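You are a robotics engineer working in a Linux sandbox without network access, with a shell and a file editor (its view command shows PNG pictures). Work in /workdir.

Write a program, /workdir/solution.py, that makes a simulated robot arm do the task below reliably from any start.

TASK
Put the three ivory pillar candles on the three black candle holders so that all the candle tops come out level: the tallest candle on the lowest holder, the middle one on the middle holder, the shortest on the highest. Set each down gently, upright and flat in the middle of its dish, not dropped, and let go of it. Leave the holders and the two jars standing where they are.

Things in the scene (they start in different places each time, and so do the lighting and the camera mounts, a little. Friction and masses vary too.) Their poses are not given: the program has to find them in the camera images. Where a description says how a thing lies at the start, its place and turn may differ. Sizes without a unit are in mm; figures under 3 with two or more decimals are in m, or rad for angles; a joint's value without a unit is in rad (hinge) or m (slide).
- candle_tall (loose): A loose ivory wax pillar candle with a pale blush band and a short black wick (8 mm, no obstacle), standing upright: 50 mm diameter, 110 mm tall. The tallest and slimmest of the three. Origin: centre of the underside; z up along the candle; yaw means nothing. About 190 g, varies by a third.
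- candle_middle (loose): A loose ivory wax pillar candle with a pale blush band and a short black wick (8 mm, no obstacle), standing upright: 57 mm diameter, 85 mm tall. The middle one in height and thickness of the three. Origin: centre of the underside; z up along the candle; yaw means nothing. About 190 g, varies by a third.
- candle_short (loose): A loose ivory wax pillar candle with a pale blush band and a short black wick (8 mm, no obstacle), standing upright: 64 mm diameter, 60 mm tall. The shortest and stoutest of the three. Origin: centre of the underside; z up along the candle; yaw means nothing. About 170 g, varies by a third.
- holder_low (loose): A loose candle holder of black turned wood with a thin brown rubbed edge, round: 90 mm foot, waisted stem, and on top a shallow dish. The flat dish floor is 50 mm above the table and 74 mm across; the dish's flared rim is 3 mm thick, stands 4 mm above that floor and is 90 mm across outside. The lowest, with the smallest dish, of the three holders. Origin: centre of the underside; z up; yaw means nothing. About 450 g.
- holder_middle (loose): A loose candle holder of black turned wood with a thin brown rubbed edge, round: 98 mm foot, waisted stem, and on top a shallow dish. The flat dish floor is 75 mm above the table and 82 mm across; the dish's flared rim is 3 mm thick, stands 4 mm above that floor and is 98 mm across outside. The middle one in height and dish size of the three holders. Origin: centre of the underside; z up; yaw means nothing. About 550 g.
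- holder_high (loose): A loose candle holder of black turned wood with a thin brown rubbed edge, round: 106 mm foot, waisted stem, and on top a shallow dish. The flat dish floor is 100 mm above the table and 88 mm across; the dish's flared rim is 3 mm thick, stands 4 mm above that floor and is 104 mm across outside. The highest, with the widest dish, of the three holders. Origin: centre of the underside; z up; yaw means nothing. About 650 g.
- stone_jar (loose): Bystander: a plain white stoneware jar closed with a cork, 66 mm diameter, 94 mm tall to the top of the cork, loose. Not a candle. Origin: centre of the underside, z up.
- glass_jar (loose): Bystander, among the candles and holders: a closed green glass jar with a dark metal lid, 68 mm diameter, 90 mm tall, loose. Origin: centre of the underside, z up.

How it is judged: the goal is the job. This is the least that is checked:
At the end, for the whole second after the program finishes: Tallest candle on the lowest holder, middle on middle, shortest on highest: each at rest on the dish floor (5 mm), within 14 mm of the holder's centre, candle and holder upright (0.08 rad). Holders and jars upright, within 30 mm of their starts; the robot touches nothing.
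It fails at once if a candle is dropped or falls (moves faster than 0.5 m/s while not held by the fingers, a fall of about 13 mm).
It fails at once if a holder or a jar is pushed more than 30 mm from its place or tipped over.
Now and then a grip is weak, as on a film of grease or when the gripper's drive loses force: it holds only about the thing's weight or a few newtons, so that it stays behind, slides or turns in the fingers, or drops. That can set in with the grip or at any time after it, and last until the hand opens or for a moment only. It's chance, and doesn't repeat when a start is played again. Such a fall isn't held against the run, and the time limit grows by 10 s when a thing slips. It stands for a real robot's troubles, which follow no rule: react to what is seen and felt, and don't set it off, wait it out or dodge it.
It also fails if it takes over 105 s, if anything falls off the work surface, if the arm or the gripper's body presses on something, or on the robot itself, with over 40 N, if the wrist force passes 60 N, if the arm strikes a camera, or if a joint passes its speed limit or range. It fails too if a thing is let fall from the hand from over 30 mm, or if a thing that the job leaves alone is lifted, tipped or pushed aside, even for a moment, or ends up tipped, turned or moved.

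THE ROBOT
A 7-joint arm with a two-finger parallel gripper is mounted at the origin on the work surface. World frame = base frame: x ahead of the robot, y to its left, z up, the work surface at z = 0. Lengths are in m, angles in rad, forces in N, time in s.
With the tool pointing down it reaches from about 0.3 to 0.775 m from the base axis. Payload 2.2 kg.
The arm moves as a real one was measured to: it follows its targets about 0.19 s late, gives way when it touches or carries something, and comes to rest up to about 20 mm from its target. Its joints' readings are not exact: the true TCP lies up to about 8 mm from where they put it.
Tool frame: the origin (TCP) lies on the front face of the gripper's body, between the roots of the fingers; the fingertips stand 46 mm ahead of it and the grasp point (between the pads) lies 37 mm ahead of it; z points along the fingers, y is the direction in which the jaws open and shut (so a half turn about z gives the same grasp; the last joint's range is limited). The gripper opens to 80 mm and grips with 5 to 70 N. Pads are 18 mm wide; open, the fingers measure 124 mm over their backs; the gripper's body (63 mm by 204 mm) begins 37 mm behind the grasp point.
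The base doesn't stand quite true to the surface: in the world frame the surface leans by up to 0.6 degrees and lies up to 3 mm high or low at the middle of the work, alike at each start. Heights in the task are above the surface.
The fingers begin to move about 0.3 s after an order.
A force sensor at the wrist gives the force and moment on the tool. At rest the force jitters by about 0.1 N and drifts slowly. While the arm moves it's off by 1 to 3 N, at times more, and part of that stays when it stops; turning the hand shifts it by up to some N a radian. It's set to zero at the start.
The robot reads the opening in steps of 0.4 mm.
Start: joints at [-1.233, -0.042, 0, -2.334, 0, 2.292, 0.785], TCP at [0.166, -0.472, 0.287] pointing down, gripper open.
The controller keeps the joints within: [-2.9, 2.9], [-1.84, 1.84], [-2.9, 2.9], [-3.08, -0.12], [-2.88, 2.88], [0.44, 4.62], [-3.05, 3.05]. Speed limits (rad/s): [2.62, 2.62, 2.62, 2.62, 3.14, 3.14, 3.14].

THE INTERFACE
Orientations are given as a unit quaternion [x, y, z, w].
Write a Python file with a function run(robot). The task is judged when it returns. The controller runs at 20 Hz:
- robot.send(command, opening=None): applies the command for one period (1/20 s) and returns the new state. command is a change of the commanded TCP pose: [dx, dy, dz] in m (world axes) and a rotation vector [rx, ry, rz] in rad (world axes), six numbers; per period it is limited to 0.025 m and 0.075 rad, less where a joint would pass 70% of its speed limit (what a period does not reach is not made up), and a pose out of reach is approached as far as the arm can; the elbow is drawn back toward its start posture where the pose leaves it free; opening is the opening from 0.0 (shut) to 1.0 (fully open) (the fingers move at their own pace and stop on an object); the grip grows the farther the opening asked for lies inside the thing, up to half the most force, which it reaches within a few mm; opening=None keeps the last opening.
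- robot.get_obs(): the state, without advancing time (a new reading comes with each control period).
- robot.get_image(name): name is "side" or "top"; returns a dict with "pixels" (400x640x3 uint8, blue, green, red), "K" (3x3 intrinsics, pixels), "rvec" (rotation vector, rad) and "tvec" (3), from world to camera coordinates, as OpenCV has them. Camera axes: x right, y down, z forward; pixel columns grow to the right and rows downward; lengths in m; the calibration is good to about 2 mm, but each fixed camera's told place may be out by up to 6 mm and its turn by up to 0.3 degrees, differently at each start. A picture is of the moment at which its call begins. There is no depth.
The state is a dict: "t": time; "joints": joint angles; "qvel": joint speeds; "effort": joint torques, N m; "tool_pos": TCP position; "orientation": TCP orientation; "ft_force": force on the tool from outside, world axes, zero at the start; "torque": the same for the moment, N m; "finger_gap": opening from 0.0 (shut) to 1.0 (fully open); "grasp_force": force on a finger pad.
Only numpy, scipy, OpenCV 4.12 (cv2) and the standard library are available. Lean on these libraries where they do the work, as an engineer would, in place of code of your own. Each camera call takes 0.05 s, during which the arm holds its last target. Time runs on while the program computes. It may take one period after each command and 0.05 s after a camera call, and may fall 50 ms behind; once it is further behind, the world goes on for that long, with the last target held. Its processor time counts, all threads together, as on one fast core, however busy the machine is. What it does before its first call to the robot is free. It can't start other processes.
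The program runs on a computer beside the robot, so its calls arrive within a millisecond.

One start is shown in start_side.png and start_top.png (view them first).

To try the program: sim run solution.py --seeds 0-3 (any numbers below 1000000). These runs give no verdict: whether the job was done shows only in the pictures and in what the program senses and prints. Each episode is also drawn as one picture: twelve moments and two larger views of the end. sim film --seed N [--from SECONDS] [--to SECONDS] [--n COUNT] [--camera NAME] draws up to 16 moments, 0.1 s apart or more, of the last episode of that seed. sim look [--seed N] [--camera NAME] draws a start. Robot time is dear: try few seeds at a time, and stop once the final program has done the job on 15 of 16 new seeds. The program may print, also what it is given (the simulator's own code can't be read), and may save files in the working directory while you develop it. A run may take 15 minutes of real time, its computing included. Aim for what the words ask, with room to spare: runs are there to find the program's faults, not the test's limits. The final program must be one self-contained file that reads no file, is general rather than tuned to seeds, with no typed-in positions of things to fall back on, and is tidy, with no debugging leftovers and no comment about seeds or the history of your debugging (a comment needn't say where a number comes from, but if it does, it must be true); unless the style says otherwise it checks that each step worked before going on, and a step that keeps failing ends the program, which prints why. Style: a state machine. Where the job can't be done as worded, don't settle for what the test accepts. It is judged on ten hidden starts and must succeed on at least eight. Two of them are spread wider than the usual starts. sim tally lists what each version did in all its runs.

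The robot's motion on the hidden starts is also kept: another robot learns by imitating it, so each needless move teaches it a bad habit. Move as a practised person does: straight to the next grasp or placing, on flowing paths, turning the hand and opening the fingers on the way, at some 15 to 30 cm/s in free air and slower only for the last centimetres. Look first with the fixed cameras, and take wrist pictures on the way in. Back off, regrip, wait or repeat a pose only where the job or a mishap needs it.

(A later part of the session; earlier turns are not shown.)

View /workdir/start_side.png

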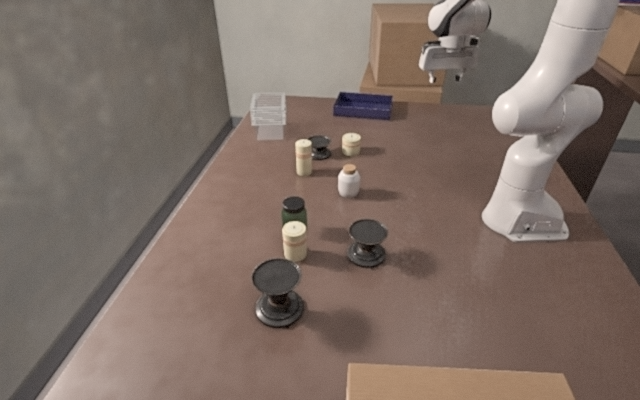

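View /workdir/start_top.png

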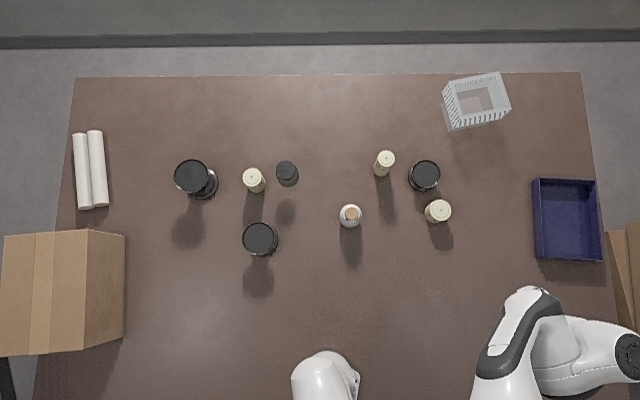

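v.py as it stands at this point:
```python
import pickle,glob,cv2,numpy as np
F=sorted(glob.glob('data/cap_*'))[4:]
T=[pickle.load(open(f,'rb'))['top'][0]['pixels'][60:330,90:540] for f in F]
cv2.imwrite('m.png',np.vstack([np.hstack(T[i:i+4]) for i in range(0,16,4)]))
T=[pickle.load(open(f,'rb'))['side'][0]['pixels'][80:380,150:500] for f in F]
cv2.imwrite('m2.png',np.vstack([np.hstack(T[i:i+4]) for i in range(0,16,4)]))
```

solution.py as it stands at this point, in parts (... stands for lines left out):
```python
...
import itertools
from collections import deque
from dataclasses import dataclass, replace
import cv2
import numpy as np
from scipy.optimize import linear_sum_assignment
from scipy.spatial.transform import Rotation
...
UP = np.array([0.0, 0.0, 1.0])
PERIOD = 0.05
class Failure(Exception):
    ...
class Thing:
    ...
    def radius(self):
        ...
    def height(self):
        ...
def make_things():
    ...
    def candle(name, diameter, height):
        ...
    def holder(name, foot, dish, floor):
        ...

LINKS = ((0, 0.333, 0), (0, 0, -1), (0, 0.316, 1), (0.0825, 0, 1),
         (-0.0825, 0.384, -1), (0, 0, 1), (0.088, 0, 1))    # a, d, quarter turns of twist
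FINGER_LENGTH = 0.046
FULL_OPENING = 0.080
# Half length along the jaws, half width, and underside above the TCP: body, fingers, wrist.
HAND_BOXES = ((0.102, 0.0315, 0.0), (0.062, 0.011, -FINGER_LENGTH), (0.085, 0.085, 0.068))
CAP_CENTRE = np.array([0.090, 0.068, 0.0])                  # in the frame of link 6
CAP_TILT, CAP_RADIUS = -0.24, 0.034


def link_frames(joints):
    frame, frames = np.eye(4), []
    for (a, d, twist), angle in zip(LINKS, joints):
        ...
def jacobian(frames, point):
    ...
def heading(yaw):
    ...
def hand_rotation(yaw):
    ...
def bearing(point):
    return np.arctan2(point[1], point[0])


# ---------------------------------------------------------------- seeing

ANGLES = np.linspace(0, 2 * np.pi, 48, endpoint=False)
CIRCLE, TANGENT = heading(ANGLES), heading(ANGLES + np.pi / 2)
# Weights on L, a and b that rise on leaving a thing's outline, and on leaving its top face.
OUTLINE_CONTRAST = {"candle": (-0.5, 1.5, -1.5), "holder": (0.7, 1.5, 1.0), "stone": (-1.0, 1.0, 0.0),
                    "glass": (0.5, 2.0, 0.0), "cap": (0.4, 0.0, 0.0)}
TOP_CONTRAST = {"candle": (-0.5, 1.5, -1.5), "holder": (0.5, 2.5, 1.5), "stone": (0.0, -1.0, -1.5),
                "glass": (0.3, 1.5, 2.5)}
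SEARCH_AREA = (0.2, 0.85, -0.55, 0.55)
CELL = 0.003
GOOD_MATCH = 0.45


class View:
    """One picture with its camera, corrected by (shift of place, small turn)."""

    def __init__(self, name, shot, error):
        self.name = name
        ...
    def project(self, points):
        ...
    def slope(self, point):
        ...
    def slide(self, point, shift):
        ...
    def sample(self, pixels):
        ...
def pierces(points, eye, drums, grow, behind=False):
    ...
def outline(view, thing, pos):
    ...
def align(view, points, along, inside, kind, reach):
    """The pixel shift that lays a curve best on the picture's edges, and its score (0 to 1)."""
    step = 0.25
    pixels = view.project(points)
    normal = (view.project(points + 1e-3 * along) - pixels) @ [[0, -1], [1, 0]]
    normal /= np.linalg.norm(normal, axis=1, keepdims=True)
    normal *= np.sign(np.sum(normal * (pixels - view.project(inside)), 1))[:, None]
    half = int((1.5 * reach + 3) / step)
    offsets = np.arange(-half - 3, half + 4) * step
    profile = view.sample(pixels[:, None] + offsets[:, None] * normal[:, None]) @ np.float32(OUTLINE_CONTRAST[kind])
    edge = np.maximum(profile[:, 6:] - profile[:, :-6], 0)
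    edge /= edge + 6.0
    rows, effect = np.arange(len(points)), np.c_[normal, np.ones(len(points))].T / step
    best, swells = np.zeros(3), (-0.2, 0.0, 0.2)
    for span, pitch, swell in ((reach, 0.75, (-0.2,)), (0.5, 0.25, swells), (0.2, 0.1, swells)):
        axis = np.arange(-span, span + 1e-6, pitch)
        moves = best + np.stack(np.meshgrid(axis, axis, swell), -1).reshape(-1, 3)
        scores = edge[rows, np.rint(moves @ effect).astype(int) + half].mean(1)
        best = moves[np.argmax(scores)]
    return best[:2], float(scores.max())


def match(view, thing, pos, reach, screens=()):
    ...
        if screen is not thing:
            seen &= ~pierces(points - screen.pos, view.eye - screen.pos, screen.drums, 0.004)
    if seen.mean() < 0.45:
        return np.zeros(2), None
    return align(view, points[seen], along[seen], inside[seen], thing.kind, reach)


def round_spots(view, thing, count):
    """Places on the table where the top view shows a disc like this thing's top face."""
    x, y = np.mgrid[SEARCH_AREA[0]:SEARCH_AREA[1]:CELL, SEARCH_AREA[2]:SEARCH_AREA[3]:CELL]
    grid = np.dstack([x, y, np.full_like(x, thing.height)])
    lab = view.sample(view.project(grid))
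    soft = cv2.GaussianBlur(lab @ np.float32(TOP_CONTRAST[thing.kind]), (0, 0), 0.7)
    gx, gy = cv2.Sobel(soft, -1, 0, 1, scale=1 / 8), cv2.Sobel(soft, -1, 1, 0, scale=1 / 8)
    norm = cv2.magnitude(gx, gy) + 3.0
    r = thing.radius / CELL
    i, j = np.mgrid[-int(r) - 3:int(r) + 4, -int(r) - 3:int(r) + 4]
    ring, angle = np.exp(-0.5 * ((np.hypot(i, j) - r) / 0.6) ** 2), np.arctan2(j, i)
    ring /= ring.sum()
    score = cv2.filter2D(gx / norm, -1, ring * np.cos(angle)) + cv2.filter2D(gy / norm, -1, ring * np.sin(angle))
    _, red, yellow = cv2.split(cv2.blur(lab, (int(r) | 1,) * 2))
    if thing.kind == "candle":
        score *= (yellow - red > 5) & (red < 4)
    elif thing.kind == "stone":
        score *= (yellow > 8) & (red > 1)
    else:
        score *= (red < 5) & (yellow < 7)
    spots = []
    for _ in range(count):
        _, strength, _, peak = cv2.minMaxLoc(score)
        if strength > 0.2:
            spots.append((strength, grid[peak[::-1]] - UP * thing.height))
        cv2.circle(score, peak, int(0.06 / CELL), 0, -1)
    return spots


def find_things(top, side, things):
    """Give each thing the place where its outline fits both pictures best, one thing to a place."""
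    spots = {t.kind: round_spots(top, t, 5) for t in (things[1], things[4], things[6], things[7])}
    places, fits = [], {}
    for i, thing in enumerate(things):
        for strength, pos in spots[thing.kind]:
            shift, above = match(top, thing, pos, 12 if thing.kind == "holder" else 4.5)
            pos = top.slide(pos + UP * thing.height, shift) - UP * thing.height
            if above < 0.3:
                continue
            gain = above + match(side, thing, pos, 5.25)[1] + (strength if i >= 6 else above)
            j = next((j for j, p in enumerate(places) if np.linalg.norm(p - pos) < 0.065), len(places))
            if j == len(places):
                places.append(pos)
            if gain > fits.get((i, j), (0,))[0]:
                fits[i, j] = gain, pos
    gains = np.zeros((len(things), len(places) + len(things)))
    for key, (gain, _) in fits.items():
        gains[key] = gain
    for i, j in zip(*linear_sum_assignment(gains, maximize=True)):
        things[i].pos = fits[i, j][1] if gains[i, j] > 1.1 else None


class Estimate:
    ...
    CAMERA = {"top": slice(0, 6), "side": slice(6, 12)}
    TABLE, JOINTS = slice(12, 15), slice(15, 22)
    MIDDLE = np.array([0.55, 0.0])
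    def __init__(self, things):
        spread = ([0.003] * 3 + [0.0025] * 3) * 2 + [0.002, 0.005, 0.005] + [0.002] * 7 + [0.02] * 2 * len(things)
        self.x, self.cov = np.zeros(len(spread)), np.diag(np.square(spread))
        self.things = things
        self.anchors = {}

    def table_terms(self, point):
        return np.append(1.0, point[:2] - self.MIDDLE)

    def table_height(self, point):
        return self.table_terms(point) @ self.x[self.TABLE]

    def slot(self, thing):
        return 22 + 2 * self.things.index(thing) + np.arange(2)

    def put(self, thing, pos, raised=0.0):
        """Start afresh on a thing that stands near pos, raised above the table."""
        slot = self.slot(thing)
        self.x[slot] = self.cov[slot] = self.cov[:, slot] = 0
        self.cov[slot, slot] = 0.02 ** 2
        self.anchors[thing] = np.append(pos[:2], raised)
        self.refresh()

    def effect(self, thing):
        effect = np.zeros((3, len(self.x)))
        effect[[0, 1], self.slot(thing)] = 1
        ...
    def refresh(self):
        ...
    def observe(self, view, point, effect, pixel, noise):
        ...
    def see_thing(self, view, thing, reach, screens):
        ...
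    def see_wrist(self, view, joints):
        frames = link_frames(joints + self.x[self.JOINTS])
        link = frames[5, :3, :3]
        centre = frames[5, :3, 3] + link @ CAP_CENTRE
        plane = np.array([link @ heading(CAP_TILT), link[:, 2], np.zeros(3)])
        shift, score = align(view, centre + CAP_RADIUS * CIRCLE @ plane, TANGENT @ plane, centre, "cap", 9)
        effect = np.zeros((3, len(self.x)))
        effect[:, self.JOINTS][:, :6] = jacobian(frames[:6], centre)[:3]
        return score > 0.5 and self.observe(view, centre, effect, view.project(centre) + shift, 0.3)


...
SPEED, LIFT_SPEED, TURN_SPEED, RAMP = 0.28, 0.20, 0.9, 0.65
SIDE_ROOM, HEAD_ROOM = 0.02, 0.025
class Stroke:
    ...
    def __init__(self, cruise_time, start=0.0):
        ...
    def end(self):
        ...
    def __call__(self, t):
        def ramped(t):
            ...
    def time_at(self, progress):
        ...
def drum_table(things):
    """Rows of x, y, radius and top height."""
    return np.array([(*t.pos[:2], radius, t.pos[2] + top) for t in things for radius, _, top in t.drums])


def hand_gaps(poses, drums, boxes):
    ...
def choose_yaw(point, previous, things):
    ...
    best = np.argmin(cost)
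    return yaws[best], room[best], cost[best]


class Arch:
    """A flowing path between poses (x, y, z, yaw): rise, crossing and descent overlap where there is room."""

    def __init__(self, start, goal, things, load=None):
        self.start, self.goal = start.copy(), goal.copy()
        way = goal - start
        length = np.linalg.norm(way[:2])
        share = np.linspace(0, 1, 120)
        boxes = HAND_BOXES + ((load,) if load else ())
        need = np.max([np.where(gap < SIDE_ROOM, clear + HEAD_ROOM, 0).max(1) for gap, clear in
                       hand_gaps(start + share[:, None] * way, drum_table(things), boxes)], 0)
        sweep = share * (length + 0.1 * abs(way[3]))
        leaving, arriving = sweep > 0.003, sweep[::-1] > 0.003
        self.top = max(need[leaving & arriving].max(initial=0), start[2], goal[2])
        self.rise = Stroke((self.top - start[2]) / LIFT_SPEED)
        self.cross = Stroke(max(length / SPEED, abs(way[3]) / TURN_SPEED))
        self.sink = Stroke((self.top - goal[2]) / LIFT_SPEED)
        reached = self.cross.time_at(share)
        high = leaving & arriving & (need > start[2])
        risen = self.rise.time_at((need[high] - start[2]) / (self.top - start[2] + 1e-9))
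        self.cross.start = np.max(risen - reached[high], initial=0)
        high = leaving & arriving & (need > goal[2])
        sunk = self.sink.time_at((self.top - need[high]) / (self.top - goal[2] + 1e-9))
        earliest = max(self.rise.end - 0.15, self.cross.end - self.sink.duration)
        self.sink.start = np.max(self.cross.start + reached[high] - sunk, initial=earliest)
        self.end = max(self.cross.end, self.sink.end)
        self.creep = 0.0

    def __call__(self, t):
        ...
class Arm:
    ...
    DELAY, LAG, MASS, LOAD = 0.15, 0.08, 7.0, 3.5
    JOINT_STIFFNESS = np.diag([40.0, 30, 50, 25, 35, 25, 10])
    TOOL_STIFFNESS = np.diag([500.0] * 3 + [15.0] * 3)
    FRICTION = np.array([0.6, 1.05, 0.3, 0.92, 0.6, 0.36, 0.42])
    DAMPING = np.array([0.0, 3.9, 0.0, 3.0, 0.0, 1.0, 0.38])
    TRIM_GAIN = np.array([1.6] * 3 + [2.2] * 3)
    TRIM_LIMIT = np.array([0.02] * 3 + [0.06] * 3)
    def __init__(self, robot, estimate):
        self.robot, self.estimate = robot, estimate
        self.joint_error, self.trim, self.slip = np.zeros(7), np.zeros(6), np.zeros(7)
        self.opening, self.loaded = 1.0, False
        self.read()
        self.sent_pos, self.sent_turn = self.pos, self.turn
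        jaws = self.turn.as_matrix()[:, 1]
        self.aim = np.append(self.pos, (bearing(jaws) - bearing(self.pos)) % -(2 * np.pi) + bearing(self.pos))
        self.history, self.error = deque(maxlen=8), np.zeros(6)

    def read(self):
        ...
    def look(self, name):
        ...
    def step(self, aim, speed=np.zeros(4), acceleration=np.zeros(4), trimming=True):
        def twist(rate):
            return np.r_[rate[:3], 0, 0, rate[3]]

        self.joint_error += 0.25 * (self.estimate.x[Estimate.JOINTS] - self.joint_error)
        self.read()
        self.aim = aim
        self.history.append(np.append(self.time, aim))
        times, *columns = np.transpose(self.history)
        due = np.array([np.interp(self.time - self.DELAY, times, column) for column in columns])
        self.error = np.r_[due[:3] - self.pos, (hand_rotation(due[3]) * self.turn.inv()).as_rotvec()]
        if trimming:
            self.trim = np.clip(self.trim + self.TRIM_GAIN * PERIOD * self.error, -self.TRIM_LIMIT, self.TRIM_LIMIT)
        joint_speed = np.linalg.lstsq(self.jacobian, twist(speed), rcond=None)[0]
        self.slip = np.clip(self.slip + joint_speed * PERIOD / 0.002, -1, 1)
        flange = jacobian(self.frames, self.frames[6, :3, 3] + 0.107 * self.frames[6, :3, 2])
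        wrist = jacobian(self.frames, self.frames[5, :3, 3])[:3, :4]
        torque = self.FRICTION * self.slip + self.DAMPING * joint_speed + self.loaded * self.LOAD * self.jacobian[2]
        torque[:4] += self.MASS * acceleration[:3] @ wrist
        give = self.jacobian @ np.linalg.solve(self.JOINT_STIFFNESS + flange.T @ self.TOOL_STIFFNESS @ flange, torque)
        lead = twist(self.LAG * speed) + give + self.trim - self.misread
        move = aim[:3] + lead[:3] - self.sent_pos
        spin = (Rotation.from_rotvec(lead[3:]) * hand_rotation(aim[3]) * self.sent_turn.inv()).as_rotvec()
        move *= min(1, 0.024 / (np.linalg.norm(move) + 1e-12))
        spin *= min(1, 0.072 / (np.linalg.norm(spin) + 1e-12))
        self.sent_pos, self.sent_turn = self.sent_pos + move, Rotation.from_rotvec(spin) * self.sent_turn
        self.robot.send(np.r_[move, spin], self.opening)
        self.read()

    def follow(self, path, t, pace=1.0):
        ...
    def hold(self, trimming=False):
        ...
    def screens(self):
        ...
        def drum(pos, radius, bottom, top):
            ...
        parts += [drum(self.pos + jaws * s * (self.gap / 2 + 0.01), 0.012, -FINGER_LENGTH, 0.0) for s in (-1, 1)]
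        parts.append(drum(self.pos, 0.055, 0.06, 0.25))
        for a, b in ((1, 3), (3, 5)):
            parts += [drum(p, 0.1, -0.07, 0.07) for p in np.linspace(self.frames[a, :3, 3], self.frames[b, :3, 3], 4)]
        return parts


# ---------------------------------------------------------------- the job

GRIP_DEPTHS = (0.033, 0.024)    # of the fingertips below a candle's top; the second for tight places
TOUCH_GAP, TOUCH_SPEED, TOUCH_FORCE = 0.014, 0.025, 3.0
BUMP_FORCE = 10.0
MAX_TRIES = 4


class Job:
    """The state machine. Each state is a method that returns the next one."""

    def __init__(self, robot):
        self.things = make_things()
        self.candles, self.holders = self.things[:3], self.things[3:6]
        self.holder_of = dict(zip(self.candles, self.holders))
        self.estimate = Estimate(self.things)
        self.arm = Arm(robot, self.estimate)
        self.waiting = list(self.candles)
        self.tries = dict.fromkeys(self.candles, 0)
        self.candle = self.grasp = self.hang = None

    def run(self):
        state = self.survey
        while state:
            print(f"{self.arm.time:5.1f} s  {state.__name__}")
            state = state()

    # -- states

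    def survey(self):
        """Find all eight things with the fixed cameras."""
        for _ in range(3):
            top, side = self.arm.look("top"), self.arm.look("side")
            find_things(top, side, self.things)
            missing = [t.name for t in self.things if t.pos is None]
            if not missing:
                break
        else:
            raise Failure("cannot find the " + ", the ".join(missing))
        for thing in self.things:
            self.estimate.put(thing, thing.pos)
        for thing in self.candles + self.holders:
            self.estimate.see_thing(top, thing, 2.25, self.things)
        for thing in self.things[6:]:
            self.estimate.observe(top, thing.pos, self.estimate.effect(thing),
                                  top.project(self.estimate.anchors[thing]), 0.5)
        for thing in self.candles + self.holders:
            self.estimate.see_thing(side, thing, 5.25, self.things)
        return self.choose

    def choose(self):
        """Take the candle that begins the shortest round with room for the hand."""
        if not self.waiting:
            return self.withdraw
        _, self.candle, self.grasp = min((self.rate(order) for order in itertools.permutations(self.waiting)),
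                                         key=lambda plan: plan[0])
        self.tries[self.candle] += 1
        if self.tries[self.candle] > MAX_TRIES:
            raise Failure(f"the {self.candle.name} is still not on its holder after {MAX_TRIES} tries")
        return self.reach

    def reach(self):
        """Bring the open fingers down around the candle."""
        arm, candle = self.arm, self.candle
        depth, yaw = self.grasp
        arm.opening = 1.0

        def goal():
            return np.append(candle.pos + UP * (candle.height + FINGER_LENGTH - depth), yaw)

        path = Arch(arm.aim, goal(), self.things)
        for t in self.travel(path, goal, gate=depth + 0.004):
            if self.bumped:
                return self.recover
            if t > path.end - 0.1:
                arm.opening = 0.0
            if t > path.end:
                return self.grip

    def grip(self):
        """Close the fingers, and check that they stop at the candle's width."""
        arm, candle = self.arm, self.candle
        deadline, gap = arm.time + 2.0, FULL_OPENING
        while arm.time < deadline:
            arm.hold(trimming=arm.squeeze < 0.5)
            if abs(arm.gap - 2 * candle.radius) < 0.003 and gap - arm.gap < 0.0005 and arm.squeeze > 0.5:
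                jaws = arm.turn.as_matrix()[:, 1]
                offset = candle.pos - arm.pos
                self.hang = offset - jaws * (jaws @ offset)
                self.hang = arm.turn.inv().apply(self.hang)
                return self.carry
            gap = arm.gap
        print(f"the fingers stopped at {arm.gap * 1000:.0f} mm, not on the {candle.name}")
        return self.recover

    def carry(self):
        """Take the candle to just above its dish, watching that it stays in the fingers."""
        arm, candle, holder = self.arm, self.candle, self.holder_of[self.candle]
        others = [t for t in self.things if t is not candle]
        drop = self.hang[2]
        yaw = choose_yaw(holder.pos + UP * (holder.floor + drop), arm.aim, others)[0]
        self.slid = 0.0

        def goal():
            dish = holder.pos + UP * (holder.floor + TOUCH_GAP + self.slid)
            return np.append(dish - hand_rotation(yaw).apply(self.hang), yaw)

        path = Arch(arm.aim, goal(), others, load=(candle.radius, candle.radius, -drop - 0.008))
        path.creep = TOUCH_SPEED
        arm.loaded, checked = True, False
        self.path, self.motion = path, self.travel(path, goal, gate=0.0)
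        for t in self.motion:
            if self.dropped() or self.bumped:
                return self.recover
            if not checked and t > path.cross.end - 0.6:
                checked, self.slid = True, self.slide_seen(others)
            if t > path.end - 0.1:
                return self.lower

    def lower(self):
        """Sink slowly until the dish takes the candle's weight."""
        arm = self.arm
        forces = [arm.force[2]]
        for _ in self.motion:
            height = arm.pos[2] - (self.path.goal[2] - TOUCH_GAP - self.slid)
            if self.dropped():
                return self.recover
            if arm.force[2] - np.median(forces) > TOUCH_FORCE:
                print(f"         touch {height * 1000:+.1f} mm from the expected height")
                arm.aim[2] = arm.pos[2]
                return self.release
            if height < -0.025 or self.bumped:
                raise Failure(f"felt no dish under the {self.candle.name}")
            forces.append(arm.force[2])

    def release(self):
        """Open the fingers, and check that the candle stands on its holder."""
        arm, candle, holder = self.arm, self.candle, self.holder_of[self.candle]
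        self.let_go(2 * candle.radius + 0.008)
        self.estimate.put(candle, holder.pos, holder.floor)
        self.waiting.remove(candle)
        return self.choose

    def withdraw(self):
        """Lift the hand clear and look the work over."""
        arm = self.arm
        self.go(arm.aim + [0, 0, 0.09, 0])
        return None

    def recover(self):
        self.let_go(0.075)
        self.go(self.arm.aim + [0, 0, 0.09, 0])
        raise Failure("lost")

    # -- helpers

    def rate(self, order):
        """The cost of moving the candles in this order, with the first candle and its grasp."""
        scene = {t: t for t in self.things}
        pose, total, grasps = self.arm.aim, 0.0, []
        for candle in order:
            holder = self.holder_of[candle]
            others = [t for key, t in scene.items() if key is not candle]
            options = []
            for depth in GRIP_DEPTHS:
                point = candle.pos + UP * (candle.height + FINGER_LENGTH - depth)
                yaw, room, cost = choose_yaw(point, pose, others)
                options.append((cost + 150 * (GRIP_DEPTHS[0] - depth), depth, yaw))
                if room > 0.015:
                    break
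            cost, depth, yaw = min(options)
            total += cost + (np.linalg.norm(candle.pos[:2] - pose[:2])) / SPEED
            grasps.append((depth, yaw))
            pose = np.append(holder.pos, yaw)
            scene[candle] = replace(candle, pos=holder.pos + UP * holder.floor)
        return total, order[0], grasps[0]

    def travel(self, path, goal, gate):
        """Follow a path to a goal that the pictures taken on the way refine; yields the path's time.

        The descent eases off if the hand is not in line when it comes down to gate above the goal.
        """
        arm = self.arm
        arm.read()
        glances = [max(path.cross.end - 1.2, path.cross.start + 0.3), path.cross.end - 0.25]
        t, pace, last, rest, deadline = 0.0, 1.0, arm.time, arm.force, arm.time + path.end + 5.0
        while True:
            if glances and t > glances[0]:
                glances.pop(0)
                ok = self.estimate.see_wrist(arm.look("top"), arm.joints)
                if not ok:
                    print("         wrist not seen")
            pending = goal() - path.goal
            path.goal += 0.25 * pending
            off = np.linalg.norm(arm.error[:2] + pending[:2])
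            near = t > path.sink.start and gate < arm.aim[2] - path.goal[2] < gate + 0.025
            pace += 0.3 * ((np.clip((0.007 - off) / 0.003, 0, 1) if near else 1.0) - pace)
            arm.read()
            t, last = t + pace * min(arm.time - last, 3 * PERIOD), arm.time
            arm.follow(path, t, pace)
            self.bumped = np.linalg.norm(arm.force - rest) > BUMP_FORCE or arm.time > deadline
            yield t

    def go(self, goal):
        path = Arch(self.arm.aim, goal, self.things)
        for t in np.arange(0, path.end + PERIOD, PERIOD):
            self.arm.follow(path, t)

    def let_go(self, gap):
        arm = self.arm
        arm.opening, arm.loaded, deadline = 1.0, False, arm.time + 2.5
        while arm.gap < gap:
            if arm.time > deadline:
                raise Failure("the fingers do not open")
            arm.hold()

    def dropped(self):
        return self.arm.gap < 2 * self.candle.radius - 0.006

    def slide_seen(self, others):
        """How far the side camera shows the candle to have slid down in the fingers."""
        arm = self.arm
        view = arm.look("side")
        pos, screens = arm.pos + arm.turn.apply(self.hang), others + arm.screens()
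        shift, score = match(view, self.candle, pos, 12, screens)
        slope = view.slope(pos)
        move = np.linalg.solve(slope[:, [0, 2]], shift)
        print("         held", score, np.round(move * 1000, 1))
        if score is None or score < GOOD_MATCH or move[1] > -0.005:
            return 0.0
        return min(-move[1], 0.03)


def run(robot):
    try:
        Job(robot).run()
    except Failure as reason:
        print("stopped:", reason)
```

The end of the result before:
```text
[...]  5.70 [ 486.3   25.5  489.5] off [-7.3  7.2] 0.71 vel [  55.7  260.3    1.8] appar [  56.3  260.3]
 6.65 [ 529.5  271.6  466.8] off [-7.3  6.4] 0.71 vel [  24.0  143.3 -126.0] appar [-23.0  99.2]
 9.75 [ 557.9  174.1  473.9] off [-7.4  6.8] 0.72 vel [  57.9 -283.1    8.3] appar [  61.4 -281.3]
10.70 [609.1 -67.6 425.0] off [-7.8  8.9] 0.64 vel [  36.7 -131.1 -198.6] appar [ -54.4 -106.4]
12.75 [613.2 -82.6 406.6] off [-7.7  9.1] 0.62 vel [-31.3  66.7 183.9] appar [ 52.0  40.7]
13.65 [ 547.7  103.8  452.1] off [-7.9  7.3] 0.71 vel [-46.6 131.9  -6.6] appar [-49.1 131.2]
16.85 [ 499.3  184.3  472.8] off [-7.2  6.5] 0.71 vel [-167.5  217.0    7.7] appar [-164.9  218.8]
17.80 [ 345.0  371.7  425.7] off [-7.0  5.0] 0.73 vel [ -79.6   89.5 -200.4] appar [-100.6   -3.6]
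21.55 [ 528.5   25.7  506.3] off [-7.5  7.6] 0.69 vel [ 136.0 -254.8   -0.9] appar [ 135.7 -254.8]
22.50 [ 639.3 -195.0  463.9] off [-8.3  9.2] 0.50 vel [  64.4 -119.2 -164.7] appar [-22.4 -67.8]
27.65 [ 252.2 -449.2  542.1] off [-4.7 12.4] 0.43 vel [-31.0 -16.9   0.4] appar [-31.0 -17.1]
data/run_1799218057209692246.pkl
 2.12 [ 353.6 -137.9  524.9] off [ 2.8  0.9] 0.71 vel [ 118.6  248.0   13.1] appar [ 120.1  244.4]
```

```bash
cd /workdir; cat > cal.py <<'E'
import solution as S
from solution import *
import pickle,glob,copy,sys
from scipy.optimize import least_squares
np.set_printoptions(precision=1,suppress=True,linewidth=200,floatmode='fixed',sign=' ')
class Fake:
    def __init__(s,d): s.d=d;s.i=0
    def get_obs(s): return s.d['ims'][0][1]
    def get_image(s,n): s.i+=1;return s.d['ims'][s.i-1][2]
R=[]
for f in sorted(glob.glob('data/run_*')):
    d=pickle.load(open(f,'rb'));j=Job(Fake(d));j.survey();L=d['log'];caps=[]
    for n,o,im in d['ims'][2:]:
        if n!='top':continue
        v=View(n,im,j.estimate.x[:6]);F=link_frames(o['joints']);link=F[5,:3,:3];c=F[5,:3,3]+link@CAP_CENTRE
        pl=np.array([link@heading(CAP_TILT),link[:,2],np.zeros(3)]);sh,sc=align(v,c+CAP_RADIUS*CIRCLE@pl,TANGENT@pl,c,'cap',12)
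        v.lab=None
        if sc>.5:caps.append((v,o['joints'],v.project(c)+sh))
    ev=[];g=None
    for a,b in zip(L,L[1:]):
        if a[2]['grasp_force']<20<=b[2]['grasp_force'] and b[1]==0 and g is None:g=b[2]
        if a[1]==0 and b[1]>0:
            if g is not None and b[2]['grasp_force']>30 and b[2]['tool_pos'][2]>.15:ev.append((g,b[2]))
            g=None
    top=View('top',d['ims'][-2][2],j.estimate.x[:6]);fin={}
    for k,(c,h) in enumerate(j.holder_of.items()):
        p=h.pos+UP*h.floor;sh,sc=match(top,c,p,6)
        if sc>.6: fin[k]=top.project(p+UP*c.height*.6)+sh
    R.append((j.estimate,caps,ev,fin,d['ims'][-2][2]|{'pixels':np.zeros((2,2,3),'u1')}))
def res(cap,show=False):
    out=[];pri=[]
    for e,caps,ev,fin,im in R:
        e=copy.deepcopy(e)
        for v,q,px in caps:
            F=link_frames(q+e.x[15:22]);c=F[5,:3,3]+F[5,:3,:3]@cap;ef=np.zeros((3,len(e.x)));ef[:,15:21]=jacobian(F[:6],c)[:3];e.observe(v,c,ef,px,.3)
        def hand(o):
            T=link_frames(o['joints']+e.x[15:22])[6];return T[:3,3]+.173*T[:3,2],T[:3,:3]@Rotation.from_rotvec([0,0,-np.pi/4]).as_matrix()
        top=View('top',im,e.x[:6]);pri.append(e.x[:22])
        for g,r in ev:
            k=int(np.argmin([abs(g['finger_gap']*.08+.001-2*t.radius) for t in e.things[:3]]));c=e.things[k]
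            if k not in fin: continue
            p,M=hand(g);h=M.T@(c.pos+UP*c.height*.6-p);along=h[1];h[1]=0;p2,M2=hand(r);P=p2+M2@h
            z=e.things[k+3].pos[2]+e.things[k+3].floor+c.height*.6;dz=P[2]-z;P[2]=z
            d=(top.slide(P,fin[k]-top.project(P))-P);out+=[*d[:2],dz*.3]
            if show:print(k,(M2.T@d)[:2]*1e3,'dz %.1f'%(dz*1e3),'grip off',np.array([h[0],along])*1e3)
    if show: print(np.mean(pri,0)*1e3,'\n',np.std(pri,0)*1e3)
    return np.r_[np.array(out)/.0015,np.ravel(np.array(pri)[:,[0,1,2,3,4,15,16,17,18]])/.003]
s=least_squares(res,CAP_CENTRE,x_scale=.01,diff_step=None);print(s.x*1e3,np.sqrt(np.diag(np.linalg.inv(s.jac.T@s.jac)))*1e3);res(s.x,True)
E
python3 cal.py
```

```text
[ 89.7  70.6   1.0] [ 0.9  1.6  0.4]
2 [-1.1  0.7] dz 2.1 grip off [ 1.9 -3.6]
1 [ 1.5 -0.7] dz 4.1 grip off [ 3.9 -2.5]
0 [ 1.0 -1.6] dz 8.1 grip off [ 3.2 -3.6]
0 [ 2.1  1.4] dz -2.8 grip off [-3.3  2.9]
1 [ 0.3  0.9] dz -1.6 grip off [ 1.1  0.9]
2 [-2.7 -0.8] dz 5.8 grip off [ 1.2  2.3]
1 [-0.1  0.5] dz -0.3 grip off [-0.2  2.5]
0 [ 0.1 -1.0] dz 3.8 grip off [ 1.8 -0.7]
2 [ 1.3 -0.3] dz 1.7 grip off [-0.2  1.6]
2 [-0.2  0.1] dz 2.0 grip off [ 2.0  1.0]
0 [ 0.3 -1.2] dz 4.5 grip off [ 0.8  1.0]
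1 [-0.4  1.0] dz 1.1 grip off [ 0.8 -0.7]
0 [ 2.5  1.2] dz 2.6 grip off [ 0.6 -1.2]
1 [-0.1  0.9] dz 0.1 grip off [ 0.6  1.8]
2 [-1.2  0.8] dz 1.7 grip off [ 1.3  3.1]
0 [-1.0  1.6] dz -0.7 grip off [ 1.0  2.7]
0 [ 0.9  0.3] dz 2.0 grip off [ 0.8 -0.0]
1 [-0.8  0.0] dz 1.2 grip off [-0.4  4.3]
2 [ 1.1  0.1] dz 2.2 grip off [-1.0  1.0]
[ 0.7 -1.4  4.2 -0.2  0.3 -0.3  0.5 -0.8  1.1  0.5  0.6  1.2 -0.4 -1.8 -2.1  1.2 -0.2  1.8 -2.5 -0.4  0.4  0.0] 
 [ 2.7  1.5  2.4  1.9  1.1  2.5  1.3  1.0  1.3  1.4  0.9  2.2  0.4  3.0  5.1  0.5  0.9  0.3  0.5  0.2  0.1  0.0]
```

```bash
cd /workdir; python3 - <<'E'
s=open('solution.py').read()
s=s.replace("np.array([0.090, 0.068, 0.0])                  #","np.array([0.0897, 0.070, 0.001])               #")
s=s.replace('"cap", 9)','"cap", 12)').replace("return score > 0.5 and self.observe","return score > 0.4 and self.observe").replace("[0.002] * 7","[0.0025] * 7")
# several contrasts per kind
s=s.replace('''# Weights on L, a and b that rise on leaving a thing's outline, and on leaving its top face.
OUTLINE_CONTRAST = {"candle": (-0.5, 1.5, -1.5), "holder": (0.7, 1.5, 1.0), "stone": (-1.0, 1.0, 0.0),
                    "glass": (0.5, 2.0, 0.0), "cap": (0.4, 0.0, 0.0)}
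''','''# Weights on L, a and b that rise on leaving a thing's outline (a candle may be lit from behind),
# and on leaving its top face.
OUTLINE_CONTRAST = {"candle": [(-0.5, 1.5, -1.5), (0.1, 1.5, -2.5)], "holder": [(0.7, 1.5, 1.0)],
                    "stone": [(-1.0, 1.0, 0.0)], "glass": [(0.5, 2.0, 0.0)], "cap": [(0.4, 0.0, 0.0)]}
''')
s=s.replace('''    profile = view.sample(pixels[:, None] + offsets[:, None] * normal[:, None]) @ np.float32(OUTLINE_CONTRAST[kind])
    edge = np.maximum(profile[:, 6:] - profile[:, :-6], 0)
''','''    profile = view.sample(pixels[:, None] + offsets[:, None] * normal[:, None])
    change = profile[:, 6:] - profile[:, :-6]
    edge = np.max([change @ np.float32(weights) for weights in OUTLINE_CONTRAST[kind]], 0, initial=0)
''')
s=s.replace('''def round_spots(''','''def locate(view, thing, pos, reach, screens=()):
    """Where a thing near pos stands, going by one picture, and the score of the match."""
    shift, score = match(view, thing, pos, reach, screens)
    middle = UP * 0.6 * thing.height
    return view.slide(pos + middle, shift) - middle, score


def round_spots(''')
s=s.replace('''            shift, above = match(top, thing, pos, 12 if thing.kind == "holder" else 4.5)
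            pos = top.slide(pos + UP * thing.height, shift) - UP * thing.height
''','''            pos, above = locate(top, thing, pos, 12 if thing.kind == "holder" else 4.5)
''')
s=s.replace("GOOD_MATCH = 0.45\n",'GOOD_MATCH = {"top": 0.55, "side": 0.45}\n')
s=s.replace('''    def put(self, thing, pos, raised=0.0):
        """Start afresh on a thing that stands near pos, raised above the table."""
        slot = self.slot(thing)
        self.x[slot] = self.cov[slot] = self.cov[:, slot] = 0
        self.cov[slot, slot] = 0.02 ** 2
''','''    def put(self, thing, pos, raised=0.0):
        """Start afresh on a thing that stands at pos, raised above the table."""
        slot = self.slot(thing)
        self.x[slot] = self.cov[slot] = self.cov[:, slot] = 0
        self.cov[slot, slot] = 0.02 ** 2
''')
s=s.replace('''    def table_height(self, point):
        return self.table_terms(point) @ self.x[self.TABLE]

''','')
a=s.index('# ---------------------------------------------------------------- the job')
s=s[:a]+'''# ---------------------------------------------------------------- the job

GRIP_DEPTHS = (0.033, 0.024)    # of the fingertips below a candle's top; the second for tight places
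FIRM_GRIP = 25.0                # pad force
TOUCH_GAP, TOUCH_SPEED, TOUCH_FORCE = 0.014, 0.025, 3.0
BUMP_FORCE = 9.0
CENTRED = 0.008
MAX_TRIES = 5


class Job:
    """The state machine. Each state is a method that returns the next one.

    survey > choose > reach > grip > carry > lower > release > choose ... > withdraw > inspect.
    Mishaps lead to set_back (a weak grip), recover (candle lost, or a bump) and search.
    """

    def __init__(self, robot):
        self.things = make_things()
        self.candles, self.holders = self.things[:3], self.things[3:6]
        self.holder_of = dict(zip(self.candles, self.holders))
        self.estimate = Estimate(self.things)
        self.arm = Arm(robot, self.estimate)
        self.home = self.arm.aim.copy()
        self.status = dict.fromkeys(self.candles, "waiting")    # then "placed" and "seen", or "lost"
        self.tries = dict.fromkeys(self.candles, 0)
        self.candle = self.grasp = None     # the candle at hand, and the depth and yaw to grasp it with
        self.hang = None                    # its underside in the hand's frame
        self.slid = 0.0                     # how far it may have slid down since
        self.path = self.motion = None
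        self.bumped = False

    def run(self):
        state = self.survey
        while state:
            state = state()

    # -- states

    def survey(self):
        """Find all eight things with the fixed cameras."""
        for _ in range(3):
            top, side = self.arm.look("top"), self.arm.look("side")
            find_things(top, side, self.things)
            missing = [t.name for t in self.things if t.pos is None]
            if not missing:
                break
        else:
            raise Failure("cannot find the " + ", the ".join(missing))
        for thing in self.things:
            self.estimate.put(thing, thing.pos)
        for view, reach in ((top, 2.25), (side, 5.25)):
            for thing in self.things if view is top else self.candles + self.holders:
                self.estimate.see_thing(view, thing, reach, self.things)
        return self.choose

    def choose(self):
        """Take the candle that begins the shortest round with room for the hand."""
        if self.those("lost"):
            return self.search
        if not self.those("waiting"):
            return self.withdraw
        plans = (self.rate(order) for order in itertools.permutations(self.those("waiting")))
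        _, self.candle, self.grasp = min(plans, key=lambda plan: plan[0])
        return self.reach

    def reach(self):
        """Bring the open fingers down around the candle."""
        arm, candle = self.arm, self.candle
        depth, yaw = self.grasp
        self.count_try()
        arm.opening = 1.0

        def goal():
            return np.append(candle.pos + UP * (candle.height + FINGER_LENGTH - depth), yaw)

        self.path = Arch(arm.aim, goal(), self.things)
        for t in self.travel(goal, gate=depth):
            if self.bumped:
                self.say(f"held up on the way to the {candle.name}")
                self.halt()
                self.status[candle] = "lost"
                return self.search
            if t > self.path.end - 0.1:
                arm.opening = 0.0
            if t > self.path.end:
                return self.grip

    def grip(self):
        """Close the fingers, and check that they stop at the candle's width."""
        arm, candle = self.arm, self.candle
        arm.opening, deadline, gap = 0.0, arm.time + 1.5, FULL_OPENING
        while arm.time < deadline:
            arm.hold(trimming=arm.squeeze < 0.5)
            if abs(arm.gap - 2 * candle.radius) < 0.003 and abs(gap - arm.gap) < 0.0005 and arm.squeeze > 0.5:
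                self.hang = arm.turn.inv().apply(candle.pos - arm.pos) * [1, 0, 1]
                return self.carry
            gap = arm.gap
        self.say(f"the fingers stopped at {arm.gap * 1000:.0f} mm, not on the {candle.name}")
        self.let_go(FULL_OPENING - 0.004)
        self.status[candle] = "lost"
        return self.search

    def carry(self):
        """Take the candle to just above its dish, feeling and watching that it stays in the fingers."""
        arm, candle, holder = self.arm, self.candle, self.holder_of[self.candle]
        others = [t for t in self.things if t is not candle]
        yaw = choose_yaw(holder.pos + UP * (holder.floor + self.hang[2]), arm.aim, others)[0]
        self.slid = 0.0

        def goal():
            above = holder.pos + UP * (holder.floor + TOUCH_GAP + self.slid)
            return np.append(above - hand_rotation(yaw).apply(self.hang), yaw)

        path = self.path = Arch(arm.aim, goal(), others, load=(candle.radius, candle.radius, -self.hang[2] - 0.008),
                                creep=TOUCH_SPEED)
        self.motion, arm.loaded, looked = self.travel(goal, gate=0.0), True, False
        for t in self.motion:
            if self.dropped():
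                return self.recover
            if self.bumped:
                return self.release if self.over_dish() else self.back_off
            if arm.squeeze < FIRM_GRIP:
                if t < path.cross.start + 0.1:
                    return self.set_back
                self.slid = self.grasp[0] - 0.008
            if not looked and t > path.cross.end - 0.7:
                looked, self.slid = True, max(self.slid, self.slide_seen(others))
            if t > path.end - 0.1:
                return self.lower

    def lower(self):
        """Sink slowly until the dish takes the candle's weight."""
        arm, forces = self.arm, [self.arm.force[2]]
        for _ in self.motion:
            if self.dropped():
                return self.recover
            if self.bumped or arm.force[2] - np.median(forces) > TOUCH_FORCE:
                return self.release if self.over_dish() else self.back_off
            if arm.pos[2] < self.path.goal[2] - TOUCH_GAP - self.slid - 0.025:
                raise Failure(f"felt no dish under the {self.candle.name}")
            forces.append(arm.force[2])

    def release(self):
        """Stop pressing and open the fingers. The next clear picture checks the placing."""
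        arm, candle, holder = self.arm, self.candle, self.holder_of[self.candle]
        arm.aim[2] = arm.pos[2]
        self.let_go(2 * candle.radius + 0.008)
        self.estimate.put(candle, holder.pos, holder.floor)
        self.status[candle] = "placed"
        self.say(f"the {candle.name} is on the {holder.name}")
        return self.choose

    def withdraw(self):
        """Lift the hand clear of the candles."""
        self.go(np.append(self.arm.aim[:2], [max(self.arm.aim[2], 0.26), self.arm.aim[3]]))
        return self.inspect

    def inspect(self):
        """Make sure that every candle has been seen in the middle of its dish."""
        self.review(self.arm.look("top"))
        self.review(self.arm.look("side"))
        for candle in self.those("placed"):
            self.status[candle] = "lost"
        if len(self.those("seen")) < len(self.candles):
            return self.choose
        self.say("all three candles stand on their holders")
        return None

    def set_back(self):
        """The grip went weak on lifting: put the candle back and grip it anew."""
        arm, candle, start = self.arm, self.candle, self.path.start
        self.say(f"weak grip on the {candle.name}")
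        self.count_try()
        self.halt()
        path, rest = Arch(arm.aim, start, [], speed=0.5), arm.force[2]
        for t in np.arange(0, path.end + arm.DELAY, PERIOD):
            if self.dropped():
                return self.recover
            if arm.force[2] - rest > BUMP_FORCE:
                arm.aim[2] = arm.pos[2]
                break
            arm.follow(path, t)
        self.let_go(2 * candle.radius + 0.006)
        if arm.aim[2] > start[2] + 0.003:
            self.go(start, [])
        return self.grip

    def back_off(self):
        """The candle met something short of its dish: lift it and set off again."""
        self.say(f"the {self.candle.name} was held up on its way")
        self.count_try()
        self.halt()
        self.go(self.arm.aim + [0, 0, 0.04, 0], [])
        return self.carry

    def recover(self):
        """The candle has left the fingers. If it stands right below, go on from there."""
        arm, candle, holder = self.arm, self.candle, self.holder_of[self.candle]
        self.say(f"the {candle.name} slipped out")
        arm.opening, arm.loaded = 1.0, False
        self.halt()
        self.let_go(FULL_OPENING - 0.004)
        self.status[candle] = "lost"
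        side = arm.look("side")
        for pos in (candle.pos, holder.pos + UP * holder.floor):
            if np.linalg.norm(pos[:2] - arm.pos[:2]) < 0.03:
                found, score = locate(side, candle, pos, 6, self.things + arm.screens())
                if (score or 0) > GOOD_MATCH["side"] + 0.05 and np.linalg.norm(found - pos) < 0.005:
                    self.note(candle, found)
                    break
        return self.choose

    def search(self):
        """Move the arm out of the top camera's way and find the lost candle."""
        arm, candle = self.arm, self.those("lost")[0]
        last = candle.pos if np.linalg.norm(arm.pos[:2] - self.home[:2]) < 0.05 or candle is not self.candle else arm.pos
        aside = bearing(last) + (0.9 if bearing(last) < -0.3 else -0.9)
        yaw = np.clip(arm.aim[3] - bearing(arm.aim), -3.5, -0.5) + aside
        for pose in (np.append(0.38 * heading(aside)[:2], [0.27, yaw]), self.home):
            if arm.aim[2] < 0.24:
                self.go(np.append(arm.aim[:2], [0.24, arm.aim[3]]), [])
            self.go(pose)
            top, side = arm.look("top"), arm.look("side")
            pos = self.find_candle(candle, top, side)
            if pos is not None:
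                self.note(candle, pos)
                self.remeasure(top)
                return self.choose
        raise Failure(f"the {candle.name} is not standing upright anywhere in sight")

    # -- planning

    def those(self, status):
        return [c for c in self.candles if self.status[c] == status]

    def count_try(self):
        self.tries[self.candle] += 1
        if self.tries[self.candle] > MAX_TRIES:
            raise Failure(f"the {self.candle.name} is still not on its holder after {MAX_TRIES} tries")

    def rate(self, order):
        """The cost of moving the candles in this order, with the first candle and its grasp."""
        scene = {t: t for t in self.things}
        pose, total, grasps = self.arm.aim, 0.0, []
        for candle in order:
            holder = self.holder_of[candle]
            others = [t for key, t in scene.items() if key is not candle]
            options = []
            for depth in GRIP_DEPTHS:
                yaw, room, cost = choose_yaw(candle.pos + UP * (candle.height + FINGER_LENGTH - depth), pose, others)
                options.append((cost + 150 * (GRIP_DEPTHS[0] - depth), depth, yaw))
                if room > 0.015:
                    break
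            cost, depth, yaw = min(options)
            taken = any(t.kind == "candle" and np.linalg.norm(t.pos[:2] - holder.pos[:2]) < 0.05 for t in others)
            total += cost + np.linalg.norm(candle.pos[:2] - pose[:2]) / SPEED + 100 * taken
            grasps.append((depth, yaw))
            pose = np.append(holder.pos, yaw)
            scene[candle] = replace(candle, pos=holder.pos + UP * holder.floor)
        return total, order[0], grasps[0]

    # -- acting

    def travel(self, goal, gate):
        """Follow the path to a goal that the pictures taken on the way refine; yields the path's time.

        The descent eases off if the hand is not in line when it comes down to gate above the goal.
        """
        arm, path = self.arm, self.path
        arm.read()
        glances = [max(path.cross.end - 1.3, path.cross.start + 0.3), path.cross.end - 0.25]
        t, pace, last, rest, deadline = 0.0, 1.0, arm.time, arm.force, arm.time + path.end + 5.0
        while True:
            if glances and t > glances[0]:
                glances.pop(0)
                top = arm.look("top")
                if not self.estimate.see_wrist(top, arm.joints):
                    print("         wrist not seen")
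                self.review(top)
            pending = goal() - path.goal
            path.goal += 0.25 * pending
            off = np.linalg.norm(arm.error[:2] + pending[:2])
            near = t > path.sink.start and gate < arm.aim[2] - path.goal[2] < gate + 0.03
            pace += 0.3 * ((np.clip((0.007 - off) / 0.003, 0, 1) if near else 1.0) - pace)
            arm.read()
            t, last = t + pace * min(arm.time - last, 3 * PERIOD), arm.time
            arm.follow(path, t, pace)
            self.bumped = np.linalg.norm(arm.force - rest) > BUMP_FORCE or arm.time > deadline
            yield t

    def go(self, goal, things=None):
        path = Arch(self.arm.aim, goal, self.things if things is None else things)
        for t in np.arange(0, path.end + self.arm.DELAY, PERIOD):
            self.arm.follow(path, t)

    def halt(self):
        """Coast to a stop, sinking no further."""
        arm, fade = self.arm, 0.08
        start, speed = arm.aim.copy(), arm.speed.copy()
        start[2], speed[2] = max(start[2], arm.pos[2]), max(speed[2], 0)
        for t in np.arange(1, 6) * PERIOD:
            arm.step(start + speed * fade * (1 - np.exp(-t / fade)), speed * np.exp(-t / fade), trimming=False)

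    def let_go(self, gap):
        arm = self.arm
        arm.opening, arm.loaded, deadline = 1.0, False, arm.time + 2.5
        while arm.gap < gap:
            if arm.time > deadline:
                raise Failure("the fingers do not open")
            arm.hold()

    def say(self, news):
        print(f"{self.arm.time:5.1f} s  {news}")

    # -- checking

    def dropped(self):
        return self.arm.gap < 2 * self.candle.radius - 0.005

    def over_dish(self):
        """Whether what the candle has just touched can be its dish."""
        holder = self.holder_of[self.candle]
        offset = self.arm.pos + self.arm.turn.apply(self.hang) - holder.pos - UP * holder.floor
        print("         touch", np.round(offset * 1000, 1))
        return (np.linalg.norm(offset[:2]) < CENTRED and offset[2] < self.grasp[0]
                and self.arm.time - self.arm.history[0][0] >= 0)

    def slide_seen(self, others):
        """How far the side camera shows the candle to have slid down in the fingers."""
        arm = self.arm
        side = arm.look("side")
        pos = arm.pos + arm.turn.apply(self.hang)
        shift, score = match(side, self.candle, pos, 12, others + arm.screens())
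        fall = -np.linalg.solve(side.slope(pos)[:, [0, 2]], shift)[1]
        print("         held", score, round(fall * 1000, 1))
        return min(fall, 0.025) if (score or 0) > GOOD_MATCH["side"] and fall > 0.007 else 0.0

    def note(self, candle, pos):
        """Record where a candle has been seen standing, and whether that is where it belongs."""
        under = min(self.holders, key=lambda h: np.linalg.norm(h.pos + UP * h.floor - pos))
        off = np.linalg.norm(under.pos[:2] - pos[:2])
        self.estimate.put(candle, pos, under.floor if off < under.radius else 0.0)
        self.status[candle] = "seen" if under is self.holder_of[candle] and off < CENTRED else "waiting"
        print("         noted", candle.name, self.status[candle], np.round((pos - under.pos) * 1000, 1))

    def review(self, view):
        """Check the placed candles that this picture shows clearly."""
        for candle in self.those("placed"):
            pos, score = locate(view, candle, candle.pos, 6, self.things + self.arm.screens())
            print("         review", view.name, candle.name, score)
            if (score or 0) > GOOD_MATCH[view.name] and (view.name == "top" or np.linalg.norm(pos - candle.pos) < CENTRED):
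                self.note(candle, pos)

    def find_candle(self, candle, top, side):
        """Where the candle stands, on the table or on a holder; None if it is not seen standing."""
        others = [t for t in self.things if t is not candle]
        screens = others + self.arm.screens()
        starts = [pos + UP * self.estimate.table_height(pos) for _, pos in round_spots(top, candle, 6)]
        fits = [(0.0, None)]
        for start in starts + [h.pos + UP * h.floor for h in self.holders]:
            pos, above = locate(top, candle, start, 12, screens)
            taken = any(t.kind == "candle" and np.linalg.norm(t.pos[:2] - pos[:2]) < 0.045 for t in others)
            if (above or 0) > GOOD_MATCH["top"] and not taken:
                beside = match(side, candle, pos, 3, screens)[1]
                fits.append((above + (0.4 if beside is None else beside), pos))
        score, pos = max(fits, key=lambda fit: fit[0])
        return pos if score > 0.95 else None

    def remeasure(self, top):
        """Follow whatever a falling candle has nudged."""
        for thing in self.candles + self.holders:
            pos, score = locate(top, thing, thing.pos, 9, self.things + self.arm.screens())
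            if (score or 0) > GOOD_MATCH["top"] and np.linalg.norm(pos - thing.pos) > 0.003:
                if thing.kind == "candle":
                    self.note(thing, pos)
                else:
                    self.estimate.put(thing, pos)


def run(robot):
    try:
        Job(robot).run()
    except Failure as reason:
        print("stopped:", reason)
'''
s=s.replace('''        return (np.linalg.norm(offset[:2]) < CENTRED and offset[2] < self.grasp[0]
                and self.arm.time - self.arm.history[0][0] >= 0)''','''        return np.linalg.norm(offset[:2]) < CENTRED and offset[2] < self.grasp[0]''')
s=s.replace('''    def slot(self''','''    def table_height(self, point):
        return self.table_terms(point) @ self.x[self.TABLE]

    def slot(self''')
s=s.replace("things, load=None):","things, load=None, creep=0.0, speed=1.0):").replace("        self.creep = 0.0\n","        self.creep = creep\n")
s=s.replace("Stroke((self.top - goal[2]) / LIFT_SPEED)","Stroke((self.top - goal[2]) / (speed * LIFT_SPEED))")
s=s.replace("clear + HEAD_ROOM, 0).max(1) for","clear + HEAD_ROOM, 0).max(1, initial=0) for")
s=s.replace("for radius, _, top in t.drums])","for radius, _, top in t.drums]).reshape(-1, 4)")
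s=s.replace("        self.aim = aim\n","        self.aim, self.speed = aim, speed\n").replace("self.history, self.error = deque(maxlen=8), np.zeros(6)","self.speed, self.error, self.history = np.zeros(4), np.zeros(6), deque(maxlen=8)")
open('solution.py','w').write(s)
E
cat > t4.py <<'E'
from solution import *
import pickle,glob,time
np.set_printoptions(precision=2,suppress=True,linewidth=200)
class Fake:
    def __init__(s,o,ims): s.o=o;s.ims=ims
    def get_obs(s): return s.o
    def get_image(s,n): return s.ims[n]
TH=np.load('th.npy')
for k,f in enumerate(sorted(glob.glob('data/cap_*'))):
    d=pickle.load(open(f,'rb'));j=Job(Fake(d['obs'],{c:d[c][1] for c in('top','side')}));t=time.process_time();j.survey();t1=time.process_time();j.choose();t2=time.process_time()
    top,side=j.arm.look('top'),j.arm.look('side')
    print(k,'%.2f %.3f'%(t1-t,t2-t1),'%.1f'%(np.abs(np.array([t.pos for t in j.things])-TH[k])[:,:2].max()*1e3),np.array([match(top,c,c.pos,6,j.things)[1] or 0 for c in j.things]),np.array([match(side,c,c.pos,6,j.things)[1] or 0 for c in j.candles]),
      'empty',np.array([match(v,c,h.pos+UP*h.floor,6,j.things)[1] or 0 for v in(top,side) for c,h in j.holder_of.items()]),'find',[None if (p:=j.find_candle(c,top,side)) is None else round(float(np.linalg.norm(p-c.pos))*1e3,1) for c in j.candles],j.grasp[0])
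E
python3 t4.py
```

```text
0 0.49 0.011 4.6 [0.69 0.75 0.79 0.59 0.52 0.66 0.71 0.55] [0.55 0.59 0.58] empty [0.15 0.33 0.41 0.24 0.15 0.15] find [0.1, 0.6, 0.7] 0.033
1 0.33 0.011 2.6 [0.76 0.76 0.74 0.51 0.62 0.59 0.77 0.67] [0.65 0.65 0.67] empty [0.18 0.34 0.3  0.27 0.09 0.25] find [0.6, 0.5, 0.1] 0.033
2 0.31 0.009 5.8 [0.71 0.7  0.77 0.58 0.66 0.74 0.74 0.69] [0.64 0.66 0.69] empty [0.11 0.33 0.28 0.26 0.13 0.17] find [0.4, 0.6, 0.9] 0.033
3 0.33 0.009 2.6 [0.66 0.7  0.76 0.52 0.64 0.64 0.71 0.66] [0.57 0.63 0.67] empty [0.29 0.29 0.31 0.09 0.16 0.11] find [0.7, 0.4, 0.5] 0.033
4 0.30 0.010 6.8 [0.72 0.69 0.75 0.59 0.56 0.6  0.71 0.63] [0.58 0.6  0.59] empty [0.27 0.21 0.36 0.11 0.14 0.11] find [0.7, 0.2, 0.7] 0.033
5 0.32 0.009 7.7 [0.72 0.76 0.7  0.72 0.7  0.57 0.73 0.55] [0.63 0.64 0.64] empty [0.3  0.42 0.24 0.13 0.1  0.09] find [0.8, 0.1, 0.5] 0.033
6 0.32 0.010 3.9 [0.71 0.69 0.72 0.65 0.72 0.58 0.61 0.6 ] [0.61 0.63 0.63] empty [0.36 0.38 0.32 0.15 0.15 0.11] find [0.5, 0.4, 0.6] 0.033
7 0.33 0.009 4.9 [0.72 0.75 0.72 0.59 0.63 0.57 0.67 0.65] [0.63 0.64 0.62] empty [0.32 0.26 0.27 0.12 0.31 0.15] find [0.3, 1.0, 0.4] 0.033
8 0.31 0.011 3.6 [0.67 0.69 0.74 0.68 0.71 0.66 0.71 0.66] [0.58 0.62 0.58] empty [0.4  0.36 0.32 0.18 0.09 0.09] find [0.8, 0.2, 0.6] 0.033
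9 0.32 0.010 5.0 [0.67 0.74 0.69 0.53 0.59 0.72 0.56 0.62] [0.57 0.61 0.61] empty [0.29 0.28 0.32 0.15 0.12 0.11] find [0.3, 0.4, 0.6] 0.033
10 0.31 0.011 2.1 [0.7  0.71 0.74 0.65 0.52 0.68 0.65 0.52] [0.58 0.59 0.58] empty [0.41 0.33 0.36 0.09 0.15 0.14] find [0.9, 0.4, 0.5] 0.033
11 0.43 0.011 5.0 [0.68 0.68 0.74 0.62 0.62 0.55 0.7  0.52] [0.65 0.67 0.68] empty [0.14 0.28 0.25 0.09 0.21 0.5 ] find [0.5, 0.9, 0.7] 0.033
12 0.29 0.010 2.2 [0.72 0.69 0.71 0.71 0.51 0.7  0.65 0.62] [0.63 0.67 0.72] empty [0.3  0.25 0.27 0.09 0.19 0.1 ] find [0.7, 0.1, 0.3] 0.033
13 0.32 0.011 2.8 [0.72 0.76 0.73 0.76 0.64 0.72 0.76 0.64] [0.61 0.62 0.  ] empty [0.15 0.37 0.31 0.14 0.27 0.53] find [0.1, 0.4, 0.8] 0.033
14 0.35 0.011 2.8 [0.68 0.67 0.75 0.44 0.49 0.72 0.76 0.66] [0.69 0.64 0.68] empty [0.12 0.13 0.3  0.2  0.24 0.27] find [0.5, 0.3, 0.4] 0.033
15 0.32 0.010 6.4 [0.66 0.68 0.69 0.65 0.59 0.7  0.65 0.64] [0.66 0.66 0.69] empty [0.35 0.32 0.31 0.21 0.17 0.21] find [0.4, 0.6, 0.3] 0.033
16 0.31 0.010 4.0 [0.69 0.72 0.77 0.73 0.77 0.7  0.71 0.65] [0.65 0.67 0.66] empty [0.23 0.5  0.31 0.15 0.07 0.22] find [0.1, 0.5, 0.4] 0.033
17 0.30 0.010 2.8 [0.73 0.66 0.72 0.74 0.7  0.64 0.67 0.66] [0.65 0.67 0.68] empty [0.15 0.45 0.37 0.12 0.11 0.11] find [1.1, 0.4, 0.5] 0.033
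18 0.33 0.010 5.3 [0.67 0.69 0.73 0.56 0.5  0.57 0.79 0.66] [0.67 0.68 0.68] empty [0.13 0.2  0.28 0.12 0.2  0.19] find [0.4, 1.1, 0.2] 0.033
19 0.31 0.014 6.1 [0.68 0.7  0.76 0.69 0.52 0.68 0.7  0.5 ] [0.55 0.64 0.59] empty [0.24 0.32 0.39 0.21 0.1  0.24] find [0.5, 0.3, 1.3] 0.033
```

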